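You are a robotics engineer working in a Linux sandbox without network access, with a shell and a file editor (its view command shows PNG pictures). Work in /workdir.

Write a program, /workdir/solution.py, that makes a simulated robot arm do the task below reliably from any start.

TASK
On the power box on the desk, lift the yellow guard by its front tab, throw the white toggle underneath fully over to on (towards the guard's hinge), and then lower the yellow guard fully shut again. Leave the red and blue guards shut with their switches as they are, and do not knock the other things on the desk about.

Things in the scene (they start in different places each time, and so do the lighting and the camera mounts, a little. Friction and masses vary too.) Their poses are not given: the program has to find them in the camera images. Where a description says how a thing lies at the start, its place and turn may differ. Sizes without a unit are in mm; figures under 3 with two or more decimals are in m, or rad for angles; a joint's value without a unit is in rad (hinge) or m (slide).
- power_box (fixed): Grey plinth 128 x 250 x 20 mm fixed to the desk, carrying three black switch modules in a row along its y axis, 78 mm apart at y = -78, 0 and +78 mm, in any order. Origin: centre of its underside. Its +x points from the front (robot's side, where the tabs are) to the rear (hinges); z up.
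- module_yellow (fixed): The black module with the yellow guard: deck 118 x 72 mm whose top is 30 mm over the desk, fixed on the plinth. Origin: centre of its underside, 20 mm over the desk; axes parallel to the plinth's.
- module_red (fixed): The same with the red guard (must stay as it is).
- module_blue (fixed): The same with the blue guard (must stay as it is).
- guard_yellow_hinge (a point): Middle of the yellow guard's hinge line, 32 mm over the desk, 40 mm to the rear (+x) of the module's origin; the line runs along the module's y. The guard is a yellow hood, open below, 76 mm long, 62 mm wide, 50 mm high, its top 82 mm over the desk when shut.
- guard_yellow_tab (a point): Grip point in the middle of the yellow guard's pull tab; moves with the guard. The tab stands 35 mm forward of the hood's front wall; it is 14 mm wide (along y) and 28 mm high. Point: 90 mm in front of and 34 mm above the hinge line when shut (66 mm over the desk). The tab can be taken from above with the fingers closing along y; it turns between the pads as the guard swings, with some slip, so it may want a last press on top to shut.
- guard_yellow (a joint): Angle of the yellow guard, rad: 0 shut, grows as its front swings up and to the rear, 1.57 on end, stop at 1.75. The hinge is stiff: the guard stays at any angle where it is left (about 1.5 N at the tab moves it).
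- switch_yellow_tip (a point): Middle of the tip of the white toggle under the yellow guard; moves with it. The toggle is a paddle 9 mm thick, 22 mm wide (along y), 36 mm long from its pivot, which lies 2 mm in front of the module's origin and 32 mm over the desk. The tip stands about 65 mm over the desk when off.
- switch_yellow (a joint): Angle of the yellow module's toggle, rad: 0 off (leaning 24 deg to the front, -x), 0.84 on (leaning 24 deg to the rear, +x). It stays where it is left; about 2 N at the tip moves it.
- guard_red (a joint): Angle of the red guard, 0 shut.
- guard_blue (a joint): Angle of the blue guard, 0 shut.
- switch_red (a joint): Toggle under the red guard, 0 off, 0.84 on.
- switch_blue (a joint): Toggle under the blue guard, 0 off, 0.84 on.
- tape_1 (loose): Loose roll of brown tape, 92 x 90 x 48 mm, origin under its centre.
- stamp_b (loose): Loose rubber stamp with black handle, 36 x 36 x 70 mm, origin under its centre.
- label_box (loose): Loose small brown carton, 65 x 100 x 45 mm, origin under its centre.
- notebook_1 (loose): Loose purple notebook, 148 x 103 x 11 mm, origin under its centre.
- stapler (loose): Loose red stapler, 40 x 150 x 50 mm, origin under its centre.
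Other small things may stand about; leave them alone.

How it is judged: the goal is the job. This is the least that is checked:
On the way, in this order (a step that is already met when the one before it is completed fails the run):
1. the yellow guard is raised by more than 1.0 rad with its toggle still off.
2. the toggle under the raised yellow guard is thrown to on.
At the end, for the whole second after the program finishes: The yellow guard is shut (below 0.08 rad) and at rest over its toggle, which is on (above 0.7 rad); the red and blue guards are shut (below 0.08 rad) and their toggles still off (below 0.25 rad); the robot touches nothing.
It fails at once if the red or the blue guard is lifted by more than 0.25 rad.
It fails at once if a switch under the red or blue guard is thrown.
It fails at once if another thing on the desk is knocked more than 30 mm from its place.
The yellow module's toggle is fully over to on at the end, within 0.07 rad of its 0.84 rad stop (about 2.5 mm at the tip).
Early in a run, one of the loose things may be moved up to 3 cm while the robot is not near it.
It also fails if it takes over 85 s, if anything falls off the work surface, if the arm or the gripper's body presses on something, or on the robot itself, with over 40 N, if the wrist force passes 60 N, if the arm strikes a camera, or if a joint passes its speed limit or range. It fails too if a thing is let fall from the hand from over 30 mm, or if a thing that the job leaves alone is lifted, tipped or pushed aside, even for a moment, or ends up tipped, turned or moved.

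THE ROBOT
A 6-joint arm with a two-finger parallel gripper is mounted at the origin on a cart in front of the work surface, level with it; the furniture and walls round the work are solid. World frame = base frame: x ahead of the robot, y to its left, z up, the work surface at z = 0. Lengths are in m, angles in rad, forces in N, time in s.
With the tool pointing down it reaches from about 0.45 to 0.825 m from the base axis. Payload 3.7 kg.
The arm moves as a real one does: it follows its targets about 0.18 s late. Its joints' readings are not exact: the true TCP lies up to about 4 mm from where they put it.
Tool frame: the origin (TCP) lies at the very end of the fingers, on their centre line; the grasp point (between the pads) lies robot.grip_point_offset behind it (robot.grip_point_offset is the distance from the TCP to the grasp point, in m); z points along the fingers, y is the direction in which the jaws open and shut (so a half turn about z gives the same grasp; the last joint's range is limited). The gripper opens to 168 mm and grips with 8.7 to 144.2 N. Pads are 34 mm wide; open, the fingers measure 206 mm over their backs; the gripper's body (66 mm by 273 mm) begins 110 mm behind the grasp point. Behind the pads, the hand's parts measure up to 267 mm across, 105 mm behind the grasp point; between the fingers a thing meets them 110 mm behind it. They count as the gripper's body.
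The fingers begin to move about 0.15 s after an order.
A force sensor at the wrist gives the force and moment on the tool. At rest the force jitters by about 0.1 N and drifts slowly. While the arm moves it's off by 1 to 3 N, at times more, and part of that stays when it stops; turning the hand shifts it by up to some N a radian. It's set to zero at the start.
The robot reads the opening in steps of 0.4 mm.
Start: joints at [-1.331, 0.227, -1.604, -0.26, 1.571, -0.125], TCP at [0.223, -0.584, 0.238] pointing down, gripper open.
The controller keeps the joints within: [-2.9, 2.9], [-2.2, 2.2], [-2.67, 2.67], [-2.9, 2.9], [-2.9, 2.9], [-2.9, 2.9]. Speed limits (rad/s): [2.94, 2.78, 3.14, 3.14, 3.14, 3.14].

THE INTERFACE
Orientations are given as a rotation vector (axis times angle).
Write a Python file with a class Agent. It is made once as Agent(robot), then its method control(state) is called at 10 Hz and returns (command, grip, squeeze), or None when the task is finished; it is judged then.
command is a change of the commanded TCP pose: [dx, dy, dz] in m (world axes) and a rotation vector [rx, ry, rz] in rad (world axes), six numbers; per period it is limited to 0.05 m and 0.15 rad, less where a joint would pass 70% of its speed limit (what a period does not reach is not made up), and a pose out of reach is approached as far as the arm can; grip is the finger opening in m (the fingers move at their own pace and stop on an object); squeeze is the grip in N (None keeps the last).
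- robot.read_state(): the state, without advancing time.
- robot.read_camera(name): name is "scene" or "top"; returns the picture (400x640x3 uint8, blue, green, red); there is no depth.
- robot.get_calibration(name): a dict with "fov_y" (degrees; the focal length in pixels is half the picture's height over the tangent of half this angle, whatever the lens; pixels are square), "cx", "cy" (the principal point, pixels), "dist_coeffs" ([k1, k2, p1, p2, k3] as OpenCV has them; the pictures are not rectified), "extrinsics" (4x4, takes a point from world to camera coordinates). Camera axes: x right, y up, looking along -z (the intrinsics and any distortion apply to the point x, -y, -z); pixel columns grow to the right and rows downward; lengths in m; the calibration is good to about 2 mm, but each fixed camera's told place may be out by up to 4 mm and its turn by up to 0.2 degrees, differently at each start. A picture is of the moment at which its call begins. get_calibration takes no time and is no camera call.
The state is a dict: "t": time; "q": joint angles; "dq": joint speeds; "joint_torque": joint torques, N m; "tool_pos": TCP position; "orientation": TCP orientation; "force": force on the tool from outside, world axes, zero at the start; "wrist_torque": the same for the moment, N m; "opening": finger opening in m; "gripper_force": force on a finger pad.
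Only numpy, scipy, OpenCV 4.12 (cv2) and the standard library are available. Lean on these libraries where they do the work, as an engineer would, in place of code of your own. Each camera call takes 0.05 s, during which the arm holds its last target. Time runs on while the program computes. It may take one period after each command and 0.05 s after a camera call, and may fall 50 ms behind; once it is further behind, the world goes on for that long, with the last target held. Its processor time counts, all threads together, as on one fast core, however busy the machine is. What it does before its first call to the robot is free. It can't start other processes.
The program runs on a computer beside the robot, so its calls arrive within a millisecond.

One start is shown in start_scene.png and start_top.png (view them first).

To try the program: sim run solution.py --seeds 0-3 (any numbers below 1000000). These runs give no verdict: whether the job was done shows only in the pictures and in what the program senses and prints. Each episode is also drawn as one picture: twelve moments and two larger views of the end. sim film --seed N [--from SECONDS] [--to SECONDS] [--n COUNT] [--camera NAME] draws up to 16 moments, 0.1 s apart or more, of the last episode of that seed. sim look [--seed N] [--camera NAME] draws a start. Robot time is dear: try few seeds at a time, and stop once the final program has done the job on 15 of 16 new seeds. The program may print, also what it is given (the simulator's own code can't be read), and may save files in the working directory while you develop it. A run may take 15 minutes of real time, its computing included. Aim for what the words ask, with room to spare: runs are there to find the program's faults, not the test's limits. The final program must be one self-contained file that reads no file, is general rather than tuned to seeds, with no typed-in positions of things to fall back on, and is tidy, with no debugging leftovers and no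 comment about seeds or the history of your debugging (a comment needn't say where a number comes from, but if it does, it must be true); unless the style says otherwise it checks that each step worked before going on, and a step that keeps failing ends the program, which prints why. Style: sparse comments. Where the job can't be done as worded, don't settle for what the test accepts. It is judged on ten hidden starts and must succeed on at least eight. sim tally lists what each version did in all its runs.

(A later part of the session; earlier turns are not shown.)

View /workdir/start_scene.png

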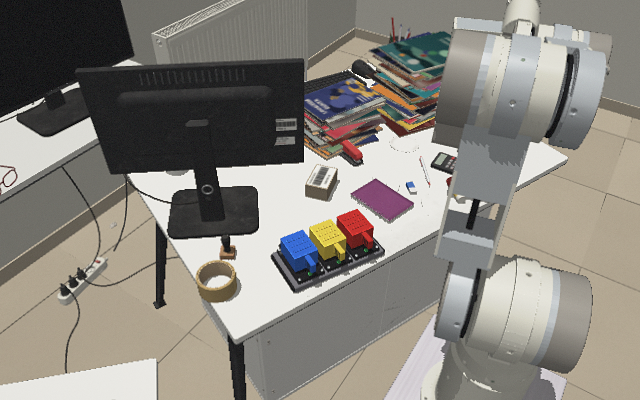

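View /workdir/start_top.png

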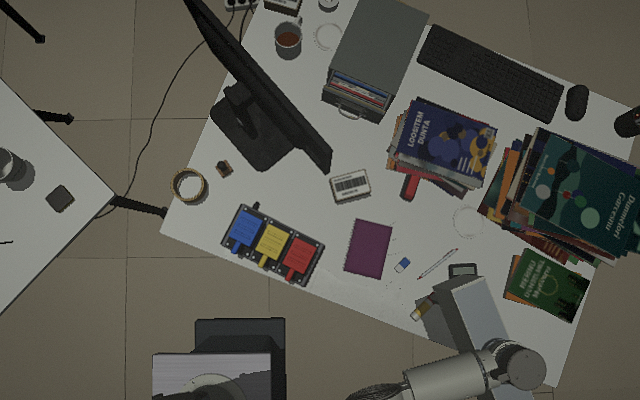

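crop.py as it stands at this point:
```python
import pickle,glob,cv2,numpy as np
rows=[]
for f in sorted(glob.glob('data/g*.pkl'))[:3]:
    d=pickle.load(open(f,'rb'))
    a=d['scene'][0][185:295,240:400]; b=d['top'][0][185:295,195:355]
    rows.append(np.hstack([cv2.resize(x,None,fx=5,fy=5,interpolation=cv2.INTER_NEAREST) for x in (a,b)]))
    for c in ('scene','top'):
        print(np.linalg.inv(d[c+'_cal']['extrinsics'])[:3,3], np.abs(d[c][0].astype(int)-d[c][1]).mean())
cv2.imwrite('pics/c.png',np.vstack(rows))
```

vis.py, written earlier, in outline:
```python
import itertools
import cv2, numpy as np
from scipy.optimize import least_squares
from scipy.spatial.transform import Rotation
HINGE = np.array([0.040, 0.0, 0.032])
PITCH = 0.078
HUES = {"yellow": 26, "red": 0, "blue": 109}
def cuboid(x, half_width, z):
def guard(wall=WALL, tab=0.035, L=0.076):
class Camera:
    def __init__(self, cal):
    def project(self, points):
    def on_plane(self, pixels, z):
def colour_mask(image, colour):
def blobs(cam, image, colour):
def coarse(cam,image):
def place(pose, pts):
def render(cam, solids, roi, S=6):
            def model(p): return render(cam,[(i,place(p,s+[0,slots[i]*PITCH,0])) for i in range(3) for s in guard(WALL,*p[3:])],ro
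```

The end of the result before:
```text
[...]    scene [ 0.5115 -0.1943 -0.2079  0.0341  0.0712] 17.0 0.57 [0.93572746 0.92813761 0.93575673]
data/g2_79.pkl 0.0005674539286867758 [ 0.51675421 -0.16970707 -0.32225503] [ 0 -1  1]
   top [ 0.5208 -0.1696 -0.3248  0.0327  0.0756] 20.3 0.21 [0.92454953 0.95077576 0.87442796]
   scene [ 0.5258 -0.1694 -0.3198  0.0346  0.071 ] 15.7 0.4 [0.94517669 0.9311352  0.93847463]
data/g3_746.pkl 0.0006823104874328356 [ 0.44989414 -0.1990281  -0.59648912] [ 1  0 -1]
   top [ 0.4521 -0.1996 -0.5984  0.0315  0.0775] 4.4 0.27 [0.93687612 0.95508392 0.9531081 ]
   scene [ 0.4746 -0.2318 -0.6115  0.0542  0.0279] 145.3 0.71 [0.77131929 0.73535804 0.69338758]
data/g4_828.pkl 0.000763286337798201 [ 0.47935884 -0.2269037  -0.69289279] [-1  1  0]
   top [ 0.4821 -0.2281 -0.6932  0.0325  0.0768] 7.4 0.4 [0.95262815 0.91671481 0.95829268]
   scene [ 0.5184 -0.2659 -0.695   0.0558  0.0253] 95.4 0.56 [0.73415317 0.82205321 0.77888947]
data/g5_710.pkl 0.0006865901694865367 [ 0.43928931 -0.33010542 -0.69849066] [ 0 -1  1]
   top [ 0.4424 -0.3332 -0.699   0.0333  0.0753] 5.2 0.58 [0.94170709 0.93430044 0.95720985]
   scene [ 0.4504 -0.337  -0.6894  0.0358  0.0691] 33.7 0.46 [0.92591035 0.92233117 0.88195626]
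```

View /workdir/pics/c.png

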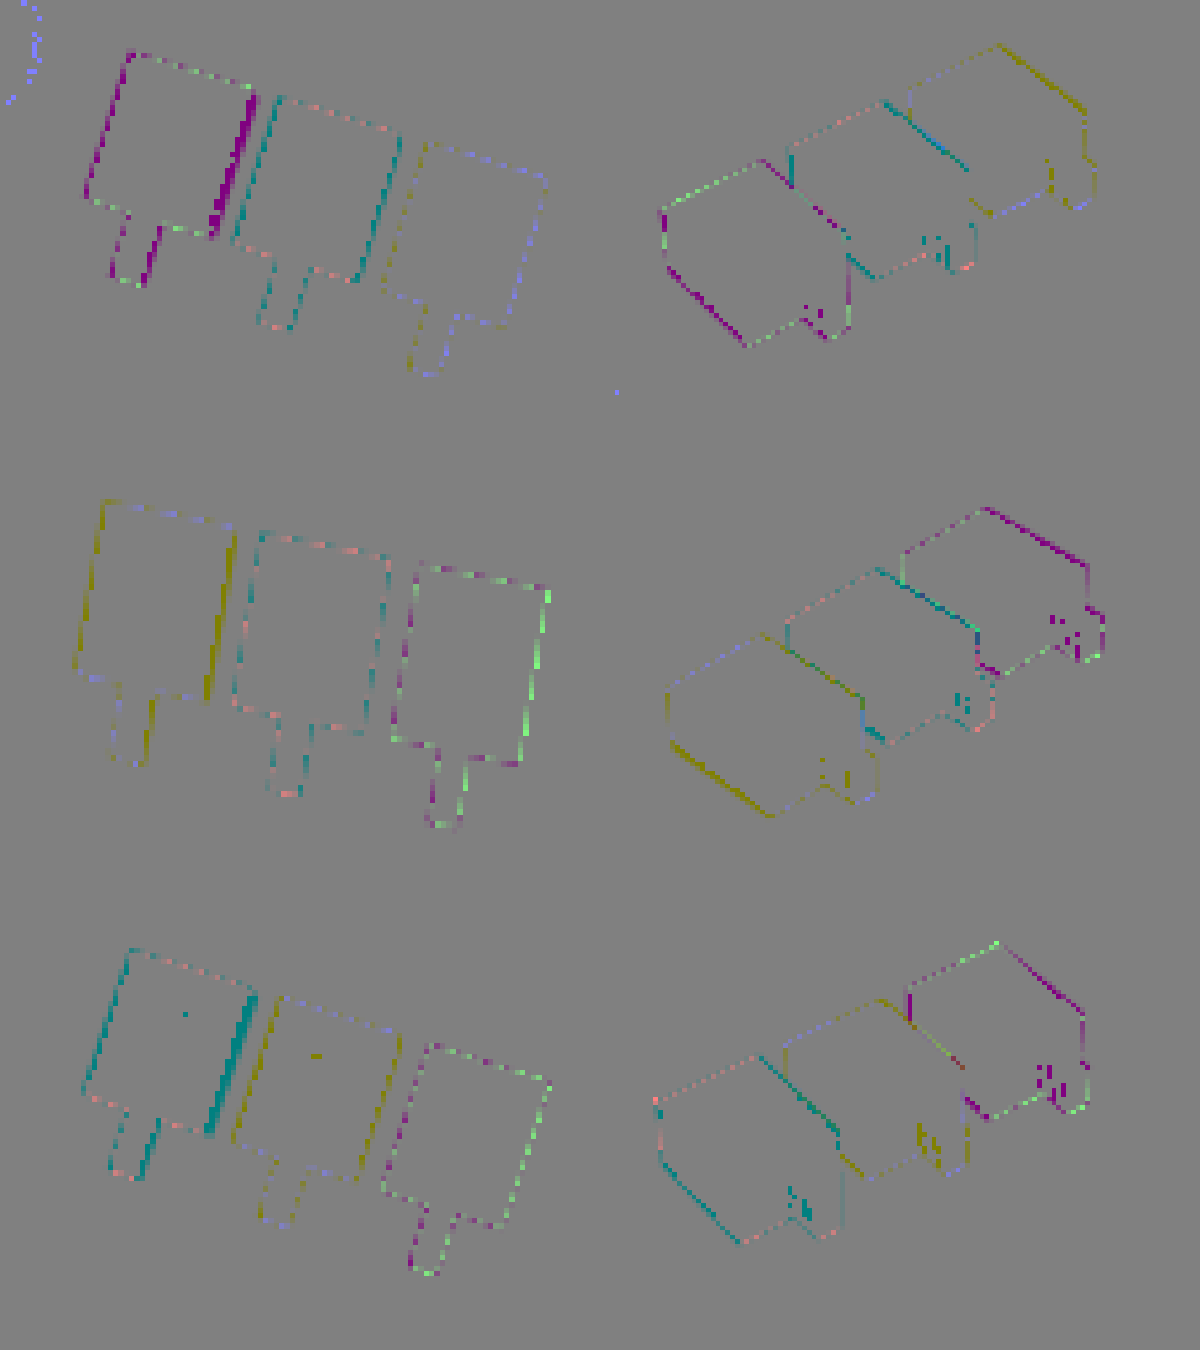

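```bash
cd /workdir; cat > crop.py <<'E'
import pickle,glob,cv2,numpy as np
rows=[]
for f in sorted(glob.glob('data/g*.pkl'))[3:]:
    d=pickle.load(open(f,'rb'))
    rows.append(np.hstack([d['scene'][0],d['top'][0]]))
cv2.imwrite('pics/c.png',np.vstack(rows))
E
python3 crop.py
```

View /workdir/pics/c.png

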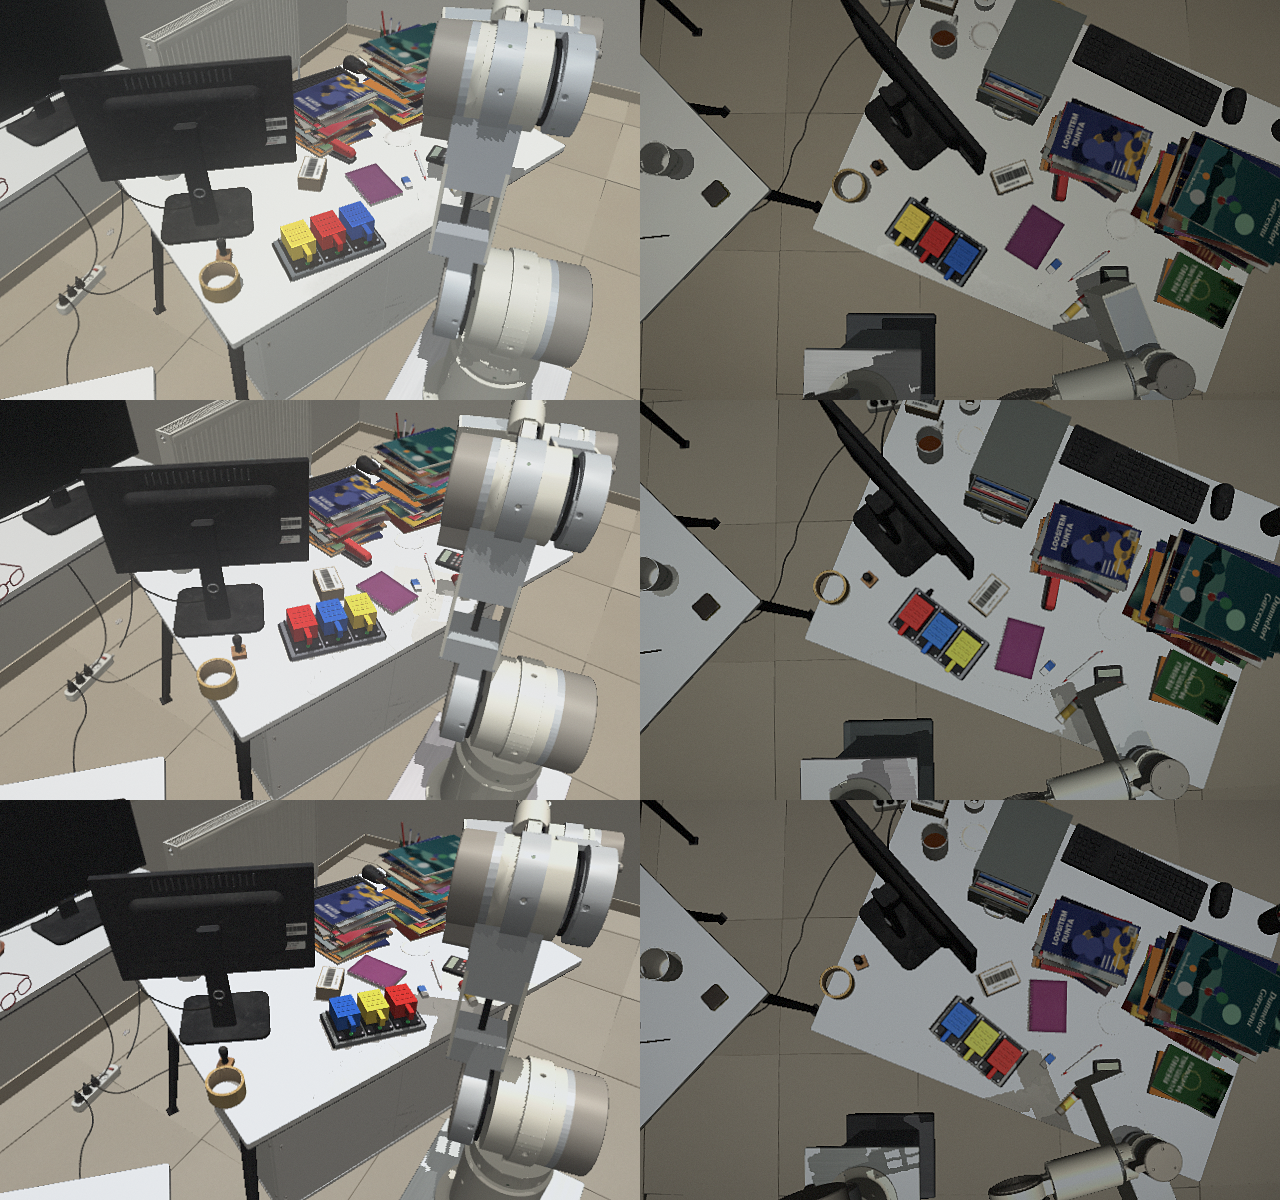

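```bash
cd /workdir; cat > crop.py <<'E'
import pickle,glob,cv2,numpy as np
from vis import *
d=pickle.load(open('data/g4_828.pkl','rb'))
cs,ct=Camera(d['scene_cal']),Camera(d['top_cal'])
def tri(a,b):
    r=least_squares(lambda p:np.r_[cs.project([p])[0]-a,ct.project([p])[0]-b],[.6,-.2,.3]); print(r.x.round(3),r.fun.round(1))
for px in [(308,59),(308,162),(83,70),(106,171)]:
    print(px,[cs.on_plane([px],z)[0].round(3).tolist()+ct.project(cs.on_plane([px],z))[0].round().tolist() for z in (.1,.15,.2,.35,.4,.45)])
im=np.clip(d['top'][0][0:300,150:400].astype(int)*2,0,255).astype(np.uint8)
cv2.imwrite('pics/c.png',cv2.resize(im,None,fx=4,fy=4))
E
python3 crop.py
```

View /workdir/pics/c.png

```text
(308, 59) [[0.968, -0.831, 0.1, 516.0, 44.0], [0.913, -0.751, 0.15, 495.0, 56.0], [0.858, -0.671, 0.2, 473.0, 70.0], [0.693, -0.431, 0.35, 390.0, 122.0], [0.638, -0.351, 0.4, 355.0, 143.0], [0.582, -0.271, 0.45, 316.0, 168.0]]
(308, 162) [[0.632, -0.339, 0.1, 340.0, 171.0], [0.596, -0.287, 0.15, 320.0, 183.0], [0.56, -0.235, 0.2, 300.0, 196.0], [0.452, -0.08, 0.35, 224.0, 242.0], [0.416, -0.028, 0.4, 193.0, 260.0], [0.38, 0.024, 0.45, 159.0, 281.0]]
(83, 70) [[1.578, -0.327, 0.1, 322.0, -151.0], [1.488, -0.275, 0.15, 305.0, -137.0], [1.398, -0.224, 0.2, 287.0, -121.0], [1.128, -0.071, 0.35, 218.0, -63.0], [1.038, -0.02, 0.4, 189.0, -38.0], [0.948, 0.031, 0.45, 157.0, -9.0]]
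(106, 171) [[1.061, -0.004, 0.1, 209.0, 18.0], [1.001, 0.029, 0.15, 193.0, 32.0], [0.94, 0.062, 0.2, 175.0, 46.0], [0.759, 0.16, 0.35, 110.0, 101.0], [0.699, 0.193, 0.4, 84.0, 123.0], [0.638, 0.225, 0.45, 56.0, 147.0]]
```

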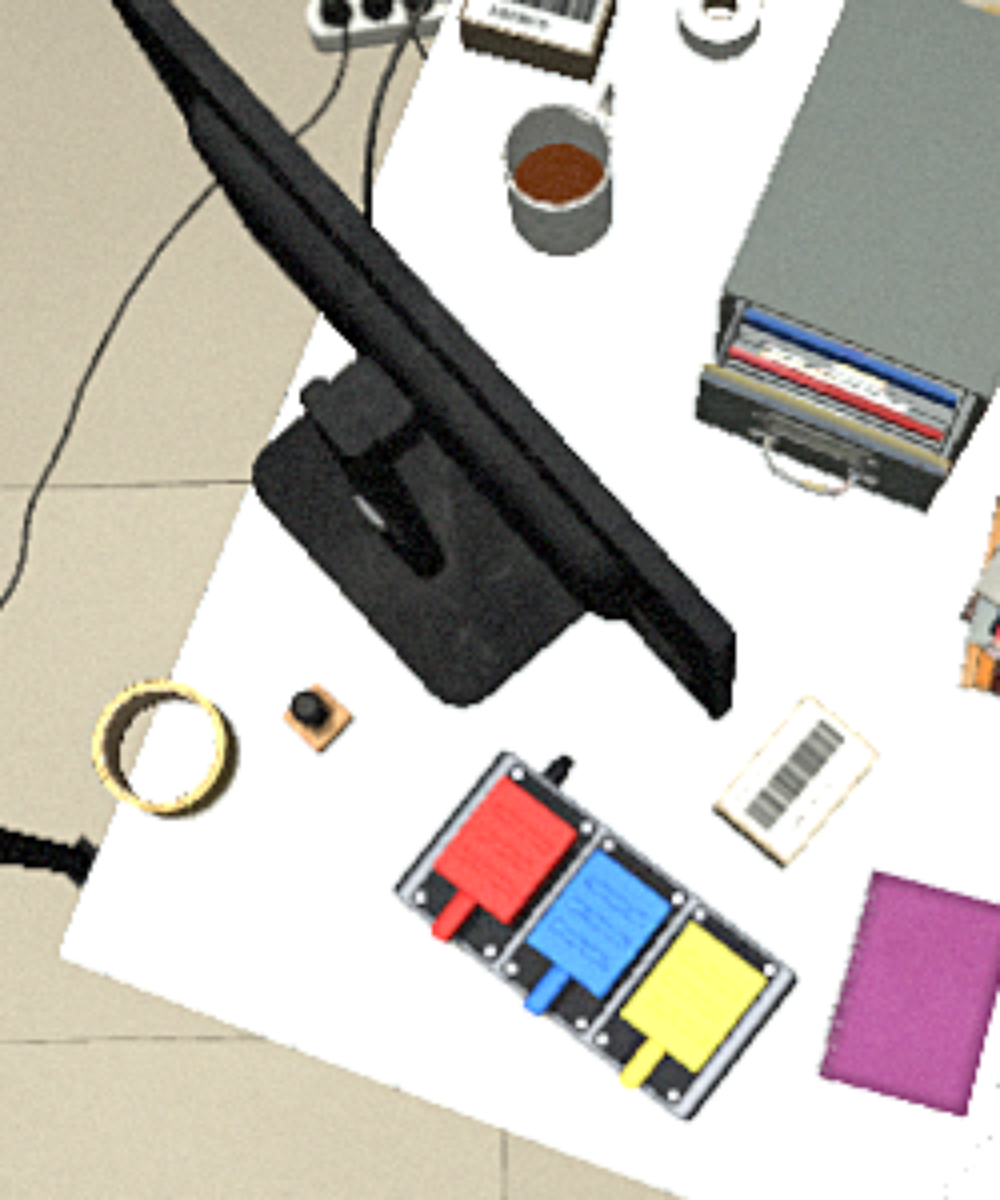

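```bash
cd /workdir; sed '/^if __name__/,$d' vis.py > exp.py; cat >> exp.py <<'E'
import pickle
class Agent:
    def __init__(s, robot):
        s.r=robot; s.g=s.run(); s.grip=0.0; s.sq=8.7; s.log=[]; s.tag=''; s.pics=[]
    def control(s, st):
        s.st=st; s.log.append((s.tag,st,getattr(s,'pos',None)))
        c=next(s.g,None)
        if c is None:
            pickle.dump((s.log,s.pose,s.pics),open('/workdir/data/exp.pkl','wb')); return None
        return c,s.grip,s.sq
    def sync(s):
        s.pos=s.st['tool_pos'].copy(); s.rot=Rotation.from_rotvec(s.st['orientation'])
    def step(s,pos,rot):
        c=np.r_[pos-s.pos,(rot*s.rot.inv()).as_rotvec()]; s.pos,s.rot=pos,rot
        yield c
    def wait(s,n):
        for _ in range(n): yield np.zeros(6)
    def move(s,p,v=0.1):
        p=place(s.pose,p); p0,r0=s.pos,s.rot; rv=(s.down*r0.inv()).as_rotvec()
        n=int(max(np.linalg.norm(p-p0)/v,np.linalg.norm(rv)/.6,0.3)*15)
        for i in range(1,n+1):
            u=(1-np.cos(np.pi*i/n))/2
            yield from s.step(p0+u*(p-p0),Rotation.from_rotvec(rv*u)*r0)
        yield from s.wait(5)
    def probe(s,d,dist,v=0.005):
        d=Rotation.from_euler('z',s.pose[2]).apply(d); f0=s.st['force']
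        for i in range(int(dist/v*10)):
            if -(s.st['force']-f0)@d>4: break
            yield from s.step(s.pos+d*v/10,s.rot)
        yield from s.step(s.pos-d*.001,s.rot)
        yield from s.wait(5)
    def snap(s): s.pics.append({c:s.r.read_camera(c) for c in ('top','scene')})
    def run(s):
        cam=Camera(s.r.get_calibration('top')); _,p,slots=coarse(cam,s.r.read_camera('top'))
        p[:2]=place(p,[0.004,slots[0]*PITCH,0])[:2]; s.pose=p
        s.down=Rotation.from_euler('z',p[2])*Rotation.from_euler('x',np.pi)
        s.sync()
        s.tag='go';yield from s.move([-.02,0,.2],.25); s.sync()
        yield from s.move([-.02,0,.092]); s.snap()
        s.tag='z';yield from s.probe([0,0,-1],.02)
        s.tag='go';yield from s.move([-.02,0,.1]); s.grip=.05
        yield from s.move([-.063,0,.1]); yield from s.wait(5)
        yield from s.move([-.063,0,.05])
        s.tag='y'; s.grip=0; yield from s.wait(15); s.snap()
        s.grip=.04; yield from s.wait(8)
        s.tag='x'; yield from s.probe([1,0,0],.025)
        s.tag='go';yield from s.move([-.095,0,.05]);yield from s.move([-.095,0,.012])
        s.tag='plinth'; yield from s.probe([1,0,0],.025)
        s.tag='go';yield from s.move([-.095,0,.012]);yield from s.move([-.095,0,.15])
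E
sim run exp.py --seeds 1; cat > show.py <<'E'
import pickle,numpy as np,sys
from scipy.spatial.transform import Rotation
log,pose,pics=pickle.load(open(sys.argv[1],'rb'))[:3]
R=Rotation.from_euler('z',-pose[2]); o=np.r_[pose[:2],0]
np.set_printoptions(suppress=True,linewidth=200)
for i,(tag,st,c) in enumerate(log):
    if c is None or (tag=='go' and i%4): continue
    print(f"{st['t']:.1f}",tag,(1e3*R.apply(st['tool_pos']-o)).round(1),(1e3*R.apply(c-st['tool_pos'])).round(1),R.apply(st['force']).round(1),round(st['opening']*1e3,1),round(st['gripper_force'],1),st['q'].round(2) if tag=='go' else '')
E
python3 show.py data/exp.pkl
```

```text
seed 1: ran (27.55 s)
  peaks (forces smoothed over 0.04 s; joint_speed as a share of its limit): {'wrist_N': 37.59, 'joint_speed': 0.17}
seed 1 drawn, picture: /workdir/pics/film_7_1.png
1 run
0.5 go [-140.9 -430.6  237. ] [ 4.1 14.4 -1.4] [-0.5 -0.6  0.3] 135.8 0.0 [-1.32  0.21 -1.63 -0.27  1.57 -0.13]
0.8 go [-126.5 -381.4  233.7] [ 7.9 30.4 -3.7] [-0.5 -1.  -0.4] 73.3 0.0 [-1.25  0.13 -1.73 -0.29  1.57 -0.17]
1.2 go [-102.9 -298.5  227. ] [10.5 40.6 -5. ] [0.2 0.3 0.3] 10.8 0.0 [-1.13  0.03 -1.87 -0.33  1.57 -0.21]
1.6 go [ -74.8 -198.8  218.8] [10.8 42.1 -5.4] [-1.2  2.4 -0.6] 0.4 0.0 [-0.95 -0.06 -1.98 -0.35  1.57 -0.24]
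2.0 go [ -48.2 -103.3  210.5] [ 8.9 34.4 -4.6] [0.4 1.7 0.1] 0.4 0.0 [-0.77 -0.09 -2.04 -0.38  1.57 -0.24]
2.5 go [-29.4 -32.3 204.2] [ 5.7 19.1 -3. ] [ 0.5  1.2 -0.1] 0.4 0.0 [-0.62 -0.07 -2.04 -0.4   1.57 -0.24]
2.9 go [-20.5  -2.7 200.9] [ 0.5  2.7 -0.9] [0.6 2.1 0.1] 0.4 0.0 [-0.56 -0.05 -2.03 -0.41  1.57 -0.24]
3.2 go [-19.8  -0.9 201. ] [-0.2  0.9 -1. ] [ 0.3  1.8 -0.2] 0.4 0.0 [-0.56 -0.05 -2.03 -0.41  1.57 -0.24]
3.6 go [-19.1  -0.6 195.1] [ -0.7  -0.2 -10. ] [ 0.1  1.6 -0.4] 0.4 0.0 [-0.56 -0.04 -2.05 -0.44  1.57 -0.24]
4.0 go [-19.7  -0.2 163.3] [ -0.2  -0.3 -16.7] [0.2 2.4 0.4] 0.4 0.0 [-0.56  0.01 -2.1  -0.54  1.57 -0.24]
4.5 go [-20.1   0.3 122. ] [  0.1  -0.4 -14. ] [0.2 1.3 0.4] 0.4 0.0 [-0.55  0.09 -2.17 -0.69  1.57 -0.24]
4.8 go [-20.2   0.5  95.3] [ 0.2 -0.5 -3.3] [0.8 1.7 0.1] 0.4 0.0 [-0.55  0.16 -2.2  -0.79  1.57 -0.24]
5.2 go [-19.6   0.4  92.5] [-0.4 -0.4 -0.5] [0.2 1.8 0.2] 0.4 0.0 [-0.55  0.16 -2.21 -0.8   1.57 -0.24]
5.5 z [-19.9   0.5  92. ] [-0.1 -0.5 -0.5] [0.3 1.6 0.5] 0.4 0.0 
5.7 z [-19.8   0.5  91.8] [-0.2 -0.5 -0.8] [0.1 1.6 0.2] 0.4 0.0 
5.8 z [-19.9   0.5  91.3] [-0.1 -0.5 -0.8] [0.1 1.9 0.4] 0.4 0.0 
5.8 z [-20.    0.5  90.7] [-0.  -0.5 -0.7] [0.1 1.4 0.3] 0.4 0.0 
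6.0 z [-20.    0.5  90.2] [-0.  -0.5 -0.7] [-0.3  1.6  0. ] 0.4 0.0 
6.0 z [-20.    0.5  89.7] [-0.  -0.5 -0.7] [0.2 1.5 0.4] 0.4 0.0 
6.2 z [-19.9   0.5  89.2] [-0.1 -0.5 -0.7] [-0.   1.7  0.1] 0.4 0.0 
6.2 z [-19.9   0.5  88.7] [-0.1 -0.5 -0.7] [-0.3  1.8  0.4] 0.4 0.0 
6.3 z [-19.9   0.5  88.2] [-0.1 -0.5 -0.7] [-0.3  1.4 -0.3] 0.4 0.0 
6.5 z [-19.9   0.5  87.7] [-0.1 -0.5 -0.7] [ 0.   1.6 -0. ] 0.4 0.0 
6.5 z [-19.9   0.5  87.2] [-0.1 -0.5 -0.7] [0.2 2.  0.1] 0.4 0.0 
6.7 z [-19.9   0.5  86.7] [-0.1 -0.5 -0.7] [0.4 1.8 0.1] 0.4 0.0 
6.8 z [-19.9   0.5  86.2] [-0.1 -0.5 -0.7] [0.4 1.8 0.2] 0.4 0.0 
6.8 z [-19.9   0.5  85.7] [-0.1 -0.5 -0.7] [0.2 2.1 0. ] 0.4 0.0 
7.0 z [-19.9   0.5  85.2] [-0.1 -0.5 -0.7] [0.2 2.  0.2] 0.4 0.0 
7.0 z [-19.9   0.5  84.7] [-0.1 -0.5 -0.7] [ 0.9  1.8 -0.1] 0.4 0.0 
7.2 z [-19.9   0.5  84.2] [-0.1 -0.5 -0.7] [0.3 1.8 0.3] 0.4 0.0 
7.2 z [-19.9   0.5  83.7] [-0.1 -0.5 -0.7] [0.1 1.4 0.1] 0.4 0.0 
7.3 z [-19.9   0.5  83.2] [-0.1 -0.5 -0.7] [0.  1.1 0.3] 0.4 0.0 
7.5 z [-19.9   0.5  82.7] [-0.1 -0.5 -0.7] [0.1 1.5 0.3] 0.4 0.0 
7.5 z [-19.9   0.5  82.2] [-0.1 -0.5 -0.7] [-0.1  1.3  0.2] 0.4 0.0 
7.7 z [-19.9   0.5  81.7] [-0.1 -0.5 -0.7] [0.3 1.3 0.2] 0.4 0.0 
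7.8 z [-19.9   0.5  81.2] [-0.1 -0.5 -0.7] [0.5 1.2 0.7] 0.4 0.0 
7.8 z [-19.9   0.5  80.7] [-0.1 -0.5 -0.7] [0.1 1.8 0.4] 0.4 0.0 
8.0 z [-19.9   0.5  80.2] [-0.1 -0.5 -0.7] [0.4 1.6 1.4] 0.4 0.7 
8.1 z [-19.8   0.5  80. ] [-0.2 -0.5 -1. ] [-15.4   4.8  21.6] 0.4 10.7 
8.2 z [-19.8   0.5  79.9] [-0.2 -0.5  0.1] [-22.3   5.7  30.7] 0.4 15.2 
8.2 z [-19.8   0.5  79.9] [-0.2 -0.5  0.1] [-21.8   5.4  30.4] 0.4 15.0 
8.3 z [-19.8   0.5  79.9] [-0.2 -0.5  0.1] [-21.4   5.4  28.6] 0.4 14.2 
8.4 z [-19.8   0.5  79.9] [-0.2 -0.5  0.1] [-19.2   5.1  26.6] 0.4 13.2 
8.6 z [-19.8   0.5  79.9] [-0.2 -0.5  0.1] [-18.8   5.   26.6] 0.4 13.1 
8.7 z [-19.8   0.5  80. ] [-0.2 -0.5  0. ] [-18.6   4.9  26.2] 0.4 13.0 
8.9 go [-21.7   0.9  83.9] [ 1.7 -0.9 13.2] [-0.5  1.7 -1.9] 0.4 0.0 [-0.55  0.18 -2.22 -0.82  1.57 -0.24]
9.3 go [-19.9   0.5  99.8] [-0.1 -0.5  0.2] [-0.   1.7 -0.2] 0.4 0.0 [-0.55  0.15 -2.2  -0.77  1.57 -0.24]
9.8 go [-21.6   0.7  99.5] [-9.1 -0.7  0.5] [1.2 1.7 0.9] 3.7 0.0 [-0.55  0.14 -2.2  -0.77  1.57 -0.24]
10.2 go [-53.8   0.2 101. ] [-9.2 -0.2 -1. ] [-0.1  1.5  1.1] 49.7 0.0 [-0.57  0.05 -2.31 -0.78  1.57 -0.26]
10.6 go [-62.8   0.5  99.6] [-0.2 -0.5  0.4] [0.6 1.9 0. ] 50.1 0.0 [-0.58  0.03 -2.33 -0.79  1.57 -0.26]
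10.9 go [-63.    0.4  99.8] [-0.  -0.4  0.2] [0.7 2.  0.1] 50.1 0.0 [-0.58  0.03 -2.33 -0.79  1.57 -0.26]
11.3 go [-62.1   0.2  99.6] [-0.9 -0.2 -9. ] [0.6 2.3 0.8] 50.1 0.0 [-0.58  0.03 -2.34 -0.8   1.57 -0.26]
11.8 go [-63.2   0.5  65.7] [  0.2  -0.5 -13.2] [ 0.5  1.4 -0.2] 50.1 0.0 [-0.58  0.13 -2.37 -0.93  1.57 -0.26]
12.2 go [-62.7   0.4  50.6] [-0.3 -0.4 -0.6] [0.5 1.6 0. ] 50.1 0.0 [-0.58  0.19 -2.38 -1.    1.57 -0.26]
12.4 y [-62.6   0.4  50.5] [-0.4 -0.4 -0.5] [0.2 1.5 0.5] 50.1 0.0 
12.6 y [-62.8   0.4  50.2] [-0.2 -0.4 -0.2] [0.3 1.7 0.5] 46.8 0.0 
12.7 y [-62.9   0.4  50. ] [-0.1 -0.4 -0. ] [0.1 1.9 0.7] 32.9 0.0 
12.8 y [-63.   -0.2  50. ] [-0.   0.2 -0. ] [  5.  -16.8  -4.4] 18.0 9.2 
12.8 y [-62.8  -2.4  50.5] [-0.2  2.4 -0.5] [ 5.4 -8.6 -2.8] 14.2 8.7 
12.9 y [-62.8  -2.4  50.5] [-0.2  2.4 -0.5] [ 4.5 -8.5 -2.3] 14.2 8.7 
13.1 y [-62.8  -2.4  50.5] [-0.2  2.4 -0.5] [ 4.6 -8.6 -2.5] 14.2 8.7 
13.2 y [-62.8  -2.4  50.5] [-0.2  2.4 -0.5] [ 4.6 -8.6 -2.6] 14.2 8.7 
13.2 y [-62.8  -2.4  50.5] [-0.2  2.4 -0.5] [ 4.7 -8.6 -2.5] 14.2 8.7 
13.3 y [-62.8  -2.4  50.5] [-0.2  2.4 -0.5] [ 4.7 -8.4 -2.5] 14.2 8.7 
13.4 y [-62.8  -2.4  50.5] [-0.2  2.4 -0.5] [ 4.8 -8.7 -2.6] 14.2 8.7 
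13.6 y [-62.8  -2.4  50.5] [-0.2  2.4 -0.5] [ 4.7 -8.5 -2.6] 14.2 8.7 
13.7 y [-62.8  -2.4  50.5] [-0.2  2.4 -0.5] [ 4.8 -8.4 -2.5] 14.2 8.7 
13.8 y [-62.8  -2.4  50.5] [-0.2  2.4 -0.5] [ 4.6 -8.5 -2.5] 14.2 8.7 
13.8 y [-62.8  -2.4  50.5] [-0.2  2.4 -0.5] [ 4.6 -8.5 -2.6] 14.2 8.7 
14.1 y [-62.8  -2.4  50.5] [-0.2  2.4 -0.5] [ 4.7 -8.4 -2.6] 14.2 8.7 
14.2 y [-62.6  -1.1  50.4] [-0.4  1.1 -0.4] [1.2 2.4 0.3] 17.6 0.0 
14.2 y [-62.5  -0.2  50.3] [-0.5  0.2 -0.3] [0.5 1.9 0.1] 31.0 0.0 
14.3 y [-62.5  -0.2  50.3] [-0.5  0.2 -0.3] [0.6 1.8 0. ] 38.9 0.0 
14.4 y [-62.5  -0.2  50.3] [-0.5  0.2 -0.3] [0.2 1.8 0. ] 40.0 0.0 
14.6 y [-62.5  -0.2  50.3] [-0.5  0.2 -0.3] [ 0.4  1.9 -0.1] 40.0 0.0 
14.7 y [-62.5  -0.2  50.2] [-0.5  0.2 -0.2] [ 0.6  1.7 -0. ] 40.0 0.0 
14.8 y [-62.5  -0.2  50.2] [-0.5  0.2 -0.2] [ 0.6  1.8 -0.1] 40.0 0.0 
14.8 x [-62.5  -0.2  50.2] [ 0.   0.2 -0.2] [0.4 1.9 0.1] 40.0 0.0 
14.9 x [-62.8  -0.1  49.8] [0.8 0.1 0.2] [ 0.1  1.5 -0.1] 40.0 0.0 
15.1 x [-63.    0.2  49.4] [ 1.5 -0.2  0.6] [-0.   1.6 -0.2] 40.0 0.0 
15.2 x [-62.2   0.4  49.5] [ 1.2 -0.4  0.5] [0.3 0.9 0. ] 40.0 0.0 
15.2 x [-61.5   0.4  49.7] [ 1.  -0.4  0.3] [ 0.3  1.6 -0.5] 40.0 0.0 
15.3 x [-60.9   0.5  49.8] [ 0.9 -0.5  0.2] [ 0.5  1.5 -0.1] 40.0 0.0 
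15.4 x [-60.3   0.5  49.8] [ 0.8 -0.5  0.2] [ 0.4  1.3 -0. ] 40.0 0.0 
15.6 x [-59.8   0.5  49.9] [ 0.8 -0.5  0.1] [ 0.2  1.5 -0.2] 40.0 0.0 
15.7 x [-59.3   0.5  49.9] [ 0.8 -0.5  0.1] [ 0.1  1.3 -0.5] 40.0 0.0 
15.8 x [-58.8   0.5  49.9] [ 0.8 -0.5  0.1] [-0.3  1.7 -0.5] 40.0 0.0 
15.8 x [-58.3   0.5  49.9] [ 0.8 -0.5  0.1] [-0.2  1.6 -0.1] 40.0 0.0 
15.9 x [-57.8   0.5  49.9] [ 0.8 -0.5  0.1] [-0.1  1.4 -0.1] 40.0 0.0 
16.1 x [-57.3   0.5  49.9] [ 0.8 -0.5  0.1] [-0.3  1.3 -0.1] 40.0 0.0 
16.1 x [-56.8   0.5  49.9] [ 0.8 -0.5  0.1] [ 0.1  1.3 -0. ] 40.0 0.0 
16.2 x [-56.3   0.5  49.9] [ 0.8 -0.5  0.1] [-0.2  1.4 -0.1] 40.0 0.0 
16.4 x [-55.8   0.5  49.9] [ 0.8 -0.5  0.1] [-0.1  1.3  0. ] 40.0 0.0 
16.4 x [-55.3   0.5  49.9] [ 0.8 -0.5  0.1] [0.2 1.5 0. ] 40.0 0.0 
16.6 x [-54.8   0.5  49.9] [ 0.8 -0.5  0.1] [-0.3  1.6 -0. ] 40.0 0.0 
16.6 x [-54.3   0.5  49.9] [ 0.8 -0.5  0.1] [-0.   1.7  0.2] 40.0 0.0 
16.8 x [-53.8   0.5  49.9] [ 0.8 -0.5  0.1] [-0.3  1.5  0.5] 40.0 0.0 
16.9 x [-53.3   0.5  49.9] [ 0.8 -0.5  0.1] [-0.   1.6 -0. ] 40.0 0.0 
16.9 x [-52.8   0.5  49.9] [ 0.8 -0.5  0.1] [-0.2  1.3  0.3] 40.0 0.0 
17.1 x [-52.3   0.5  49.9] [ 0.8 -0.5  0.1] [0.1 1.5 0.2] 40.0 0.0 
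17.1 x [-52.    0.5  49.8] [ 1.  -0.5  0.2] [-4.3  2.7  2.1] 40.0 2.2 
17.2 x [-52.    0.4  49.4] [ 0.  -0.4  0.6] [-9.9  3.6  8. ] 40.0 5.0 
17.4 x [-52.    0.4  49.4] [ 0.  -0.4  0.6] [-10.3   3.7   8.7] 40.0 5.1 
17.4 x [-52.    0.4  49.4] [ 0.  -0.4  0.6] [-10.4   3.8   9. ] 40.0 5.1 
17.6 x [-52.    0.4  49.4] [ 0.  -0.4  0.6] [-10.3   3.6   8.8] 40.0 5.1 
17.6 x [-52.    0.4  49.4] [ 0.  -0.4  0.6] [-10.3   3.6   8.8] 40.0 5.1 
17.8 x [-52.    0.4  49.4] [ 0.  -0.4  0.6] [-10.1   3.6   9. ] 40.0 5.1 
17.9 go [-52.1   0.5  49.4] [-2.8 -0.5  0.6] [-2.8  2.5  3.9] 40.0 1.7 [-0.57  0.22 -2.35 -0.99  1.57 -0.26]
18.2 go [-77.4   0.4  50.1] [-14.7  -0.4  -0.1] [0.6 2.  0.7] 40.0 0.0 [-0.58  0.16 -2.43 -1.01  1.57 -0.27]
18.6 go [-94.4   0.4  49.9] [-0.6 -0.4  0.1] [ 0.5  1.7 -0.2] 40.0 0.0 [-0.59  0.11 -2.48 -1.03  1.57 -0.28]
19.1 go [-93.5   0.1  49.2] [ -1.5  -0.1 -12.3] [0.3 1.6 0.9] 40.0 0.0 [-0.6   0.12 -2.49 -1.04  1.57 -0.28]
19.4 go [-96.6   0.9  13.9] [ 1.6 -0.9 -1.9] [ 0.4  0.9 -1. ] 40.0 0.0 [-0.6   0.27 -2.5  -1.19  1.57 -0.28]
19.9 go [-94.2   0.2  12.9] [-0.8 -0.2 -0.9] [ 0.2  1.2 -0. ] 40.0 0.0 [-0.6   0.28 -2.51 -1.22  1.57 -0.28]
19.9 plinth [-94.3   0.2  12.8] [-0.2 -0.2 -0.8] [0.2 1.3 0.1] 40.0 0.0 
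20.1 plinth [-94.6   0.3  12.3] [ 0.6 -0.3 -0.3] [-0.1  1.3 -0.2] 40.0 0.0 
20.1 plinth [-94.8   0.4  11.8] [ 1.3 -0.4  0.2] [-0.3  1.5 -0.4] 40.0 0.0 
20.2 plinth [-94.1   0.1  11.9] [ 1.1 -0.1  0.1] [ 0.2  1.5 -0.2] 40.0 0.0 
20.4 plinth [-93.4   0.1  11.9] [ 0.9 -0.1  0.1] [ 0.3  1.5 -0.4] 40.0 0.0 
20.4 plinth [-92.9   0.2  11.9] [ 0.9 -0.2  0.1] [ 0.6  1.8 -0.7] 40.0 0.0 
20.6 plinth [-92.3   0.3  11.9] [ 0.8 -0.3  0.1] [ 0.5  1.4 -0. ] 40.0 0.0 
20.6 plinth [-91.8   0.4  11.9] [ 0.8 -0.4  0.1] [0.5 1.2 0. ] 40.0 0.0 
20.8 plinth [-91.3   0.4  11.9] [ 0.8 -0.4  0.1] [0.2 1.1 0.2] 40.0 0.0 
20.9 plinth [-90.8   0.4  11.9] [ 0.8 -0.4  0.1] [0.2 1.  0. ] 40.0 0.0 
20.9 plinth [-90.3   0.5  11.9] [ 0.8 -0.5  0.1] [ 0.2  1.1 -0.1] 40.0 0.0 
21.1 plinth [-89.8   0.5  11.9] [ 0.8 -0.5  0.1] [0.3 1.3 0.1] 40.0 0.0 
21.1 plinth [-89.3   0.5  11.9] [ 0.8 -0.5  0.1] [ 0.5  1.3 -0.5] 40.0 0.0 
21.2 plinth [-88.8   0.5  11.9] [ 0.8 -0.5  0.1] [ 0.6  1.4 -0.4] 40.0 0.0 
21.4 plinth [-88.3   0.5  11.9] [ 0.8 -0.5  0.1] [ 0.1  1.6 -0.1] 40.0 0.0 
21.4 plinth [-87.8   0.5  11.9] [ 0.8 -0.5  0.1] [0.2 1.5 0.2] 40.0 0.0 
21.6 plinth [-87.3   0.5  11.9] [ 0.8 -0.5  0.1] [0.1 1.9 0.3] 40.0 0.0 
21.6 plinth [-86.8   0.5  11.9] [ 0.8 -0.5  0.1] [0.2 1.8 0.2] 40.0 0.0 
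21.8 plinth [-86.3   0.5  11.9] [ 0.8 -0.5  0.1] [0.3 1.5 0.2] 40.0 0.0 
21.9 plinth [-85.8   0.5  11.9] [ 0.8 -0.5  0.1] [0.3 1.8 0.4] 40.0 0.0 
21.9 plinth [-85.3   0.5  11.9] [ 0.8 -0.5  0.1] [ 0.1  1.6 -0.1] 40.0 0.0 
22.1 plinth [-84.8   0.5  11.9] [ 0.8 -0.5  0.1] [ 0.4  1.4 -0.1] 40.0 0.0 
22.1 plinth [-84.4   0.5  11.8] [ 0.9 -0.5  0.2] [-3.7  1.2  3. ] 40.0 1.9 
22.2 plinth [-84.2   0.5  11.7] [ 1.2 -0.5  0.3] [-11.7   1.5  12.2] 40.0 6.1 
22.4 plinth [-84.2   0.4  11.6] [ 0.2 -0.4  0.4] [-21.1   3.2  24.1] 40.0 10.7 
22.4 plinth [-84.2   0.4  11.6] [ 0.2 -0.4  0.4] [-20.9   3.2  23.6] 40.0 10.6 
22.6 plinth [-84.2   0.4  11.6] [ 0.2 -0.4  0.4] [-21.    3.2  23.7] 40.0 10.6 
22.6 plinth [-84.2   0.4  11.6] [ 0.2 -0.4  0.4] [-21.    3.1  23.6] 40.0 10.6 
22.8 plinth [-84.2   0.4  11.6] [ 0.2 -0.4  0.4] [-21.    3.2  23.7] 40.0 10.6 
22.9 plinth [-84.2   0.4  11.6] [ 0.2 -0.4  0.4] [-20.8   3.1  23.6] 40.0 10.6 
23.1 go [-84.8   0.7  11.5] [-4.7 -0.7  0.5] [ 0.5  1.9 -0. ] 40.0 0.0 [-0.59  0.3  -2.47 -1.2   1.57 -0.28]
23.4 go [-94.2   0.3  12.2] [-0.8 -0.3 -0.2] [0.2 1.8 0.2] 40.0 0.0 [-0.59  0.28 -2.5  -1.22  1.57 -0.28]
23.9 go [-94.9   0.5  11.9] [-0.1 -0.5  1. ] [ 0.6  1.6 -0.1] 40.0 0.0 [-0.6   0.28 -2.51 -1.22  1.57 -0.28]
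24.2 go [-95.9   0.7  21.3] [ 0.9 -0.7 10.9] [0.6 1.4 0.4] 40.0 0.0 [-0.6   0.24 -2.5  -1.17  1.57 -0.28]
24.6 go [-94.9   0.4  53.4] [-0.1 -0.4 16.8] [-0.3  2.6 -1. ] 40.0 0.0 [-0.6   0.1  -2.48 -1.01  1.57 -0.28]
25.1 go [-94.5   0.3  95.8] [-0.5 -0.3 16.5] [-0.2  1.5  0.1] 40.0 0.0 [-0.6  -0.06 -2.44 -0.81  1.57 -0.28]
25.4 go [-94.5   0.3 132.6] [-0.5 -0.3  9.9] [ 0.4  1.2 -0.1] 40.0 0.0 [-0.6  -0.17 -2.38 -0.64  1.57 -0.28]
25.9 go [-94.9   0.4 148.7] [-0.1 -0.4  1.3] [0.6 2.1 0.2] 40.0 0.0 [-0.6  -0.21 -2.35 -0.57  1.57 -0.28]
26.2 go [-95.1   0.5 149.6] [ 0.1 -0.5  0.4] [ 0.6  1.7 -0.5] 40.0 0.0 [-0.6  -0.21 -2.34 -0.56  1.57 -0.28]
```

View /workdir/pics/film_7_1.png

```bash
cd /workdir; python3 -c "
import pickle,cv2,numpy as np
log,pose,pics=pickle.load(open('data/exp.pkl','rb'))
cv2.imwrite('pics/c.png',np.vstack([np.hstack([cv2.resize(p[c][40:340,140:500],None,fx=2,fy=2) for c in p]) for p in pics]))"
```

View /workdir/pics/c.png

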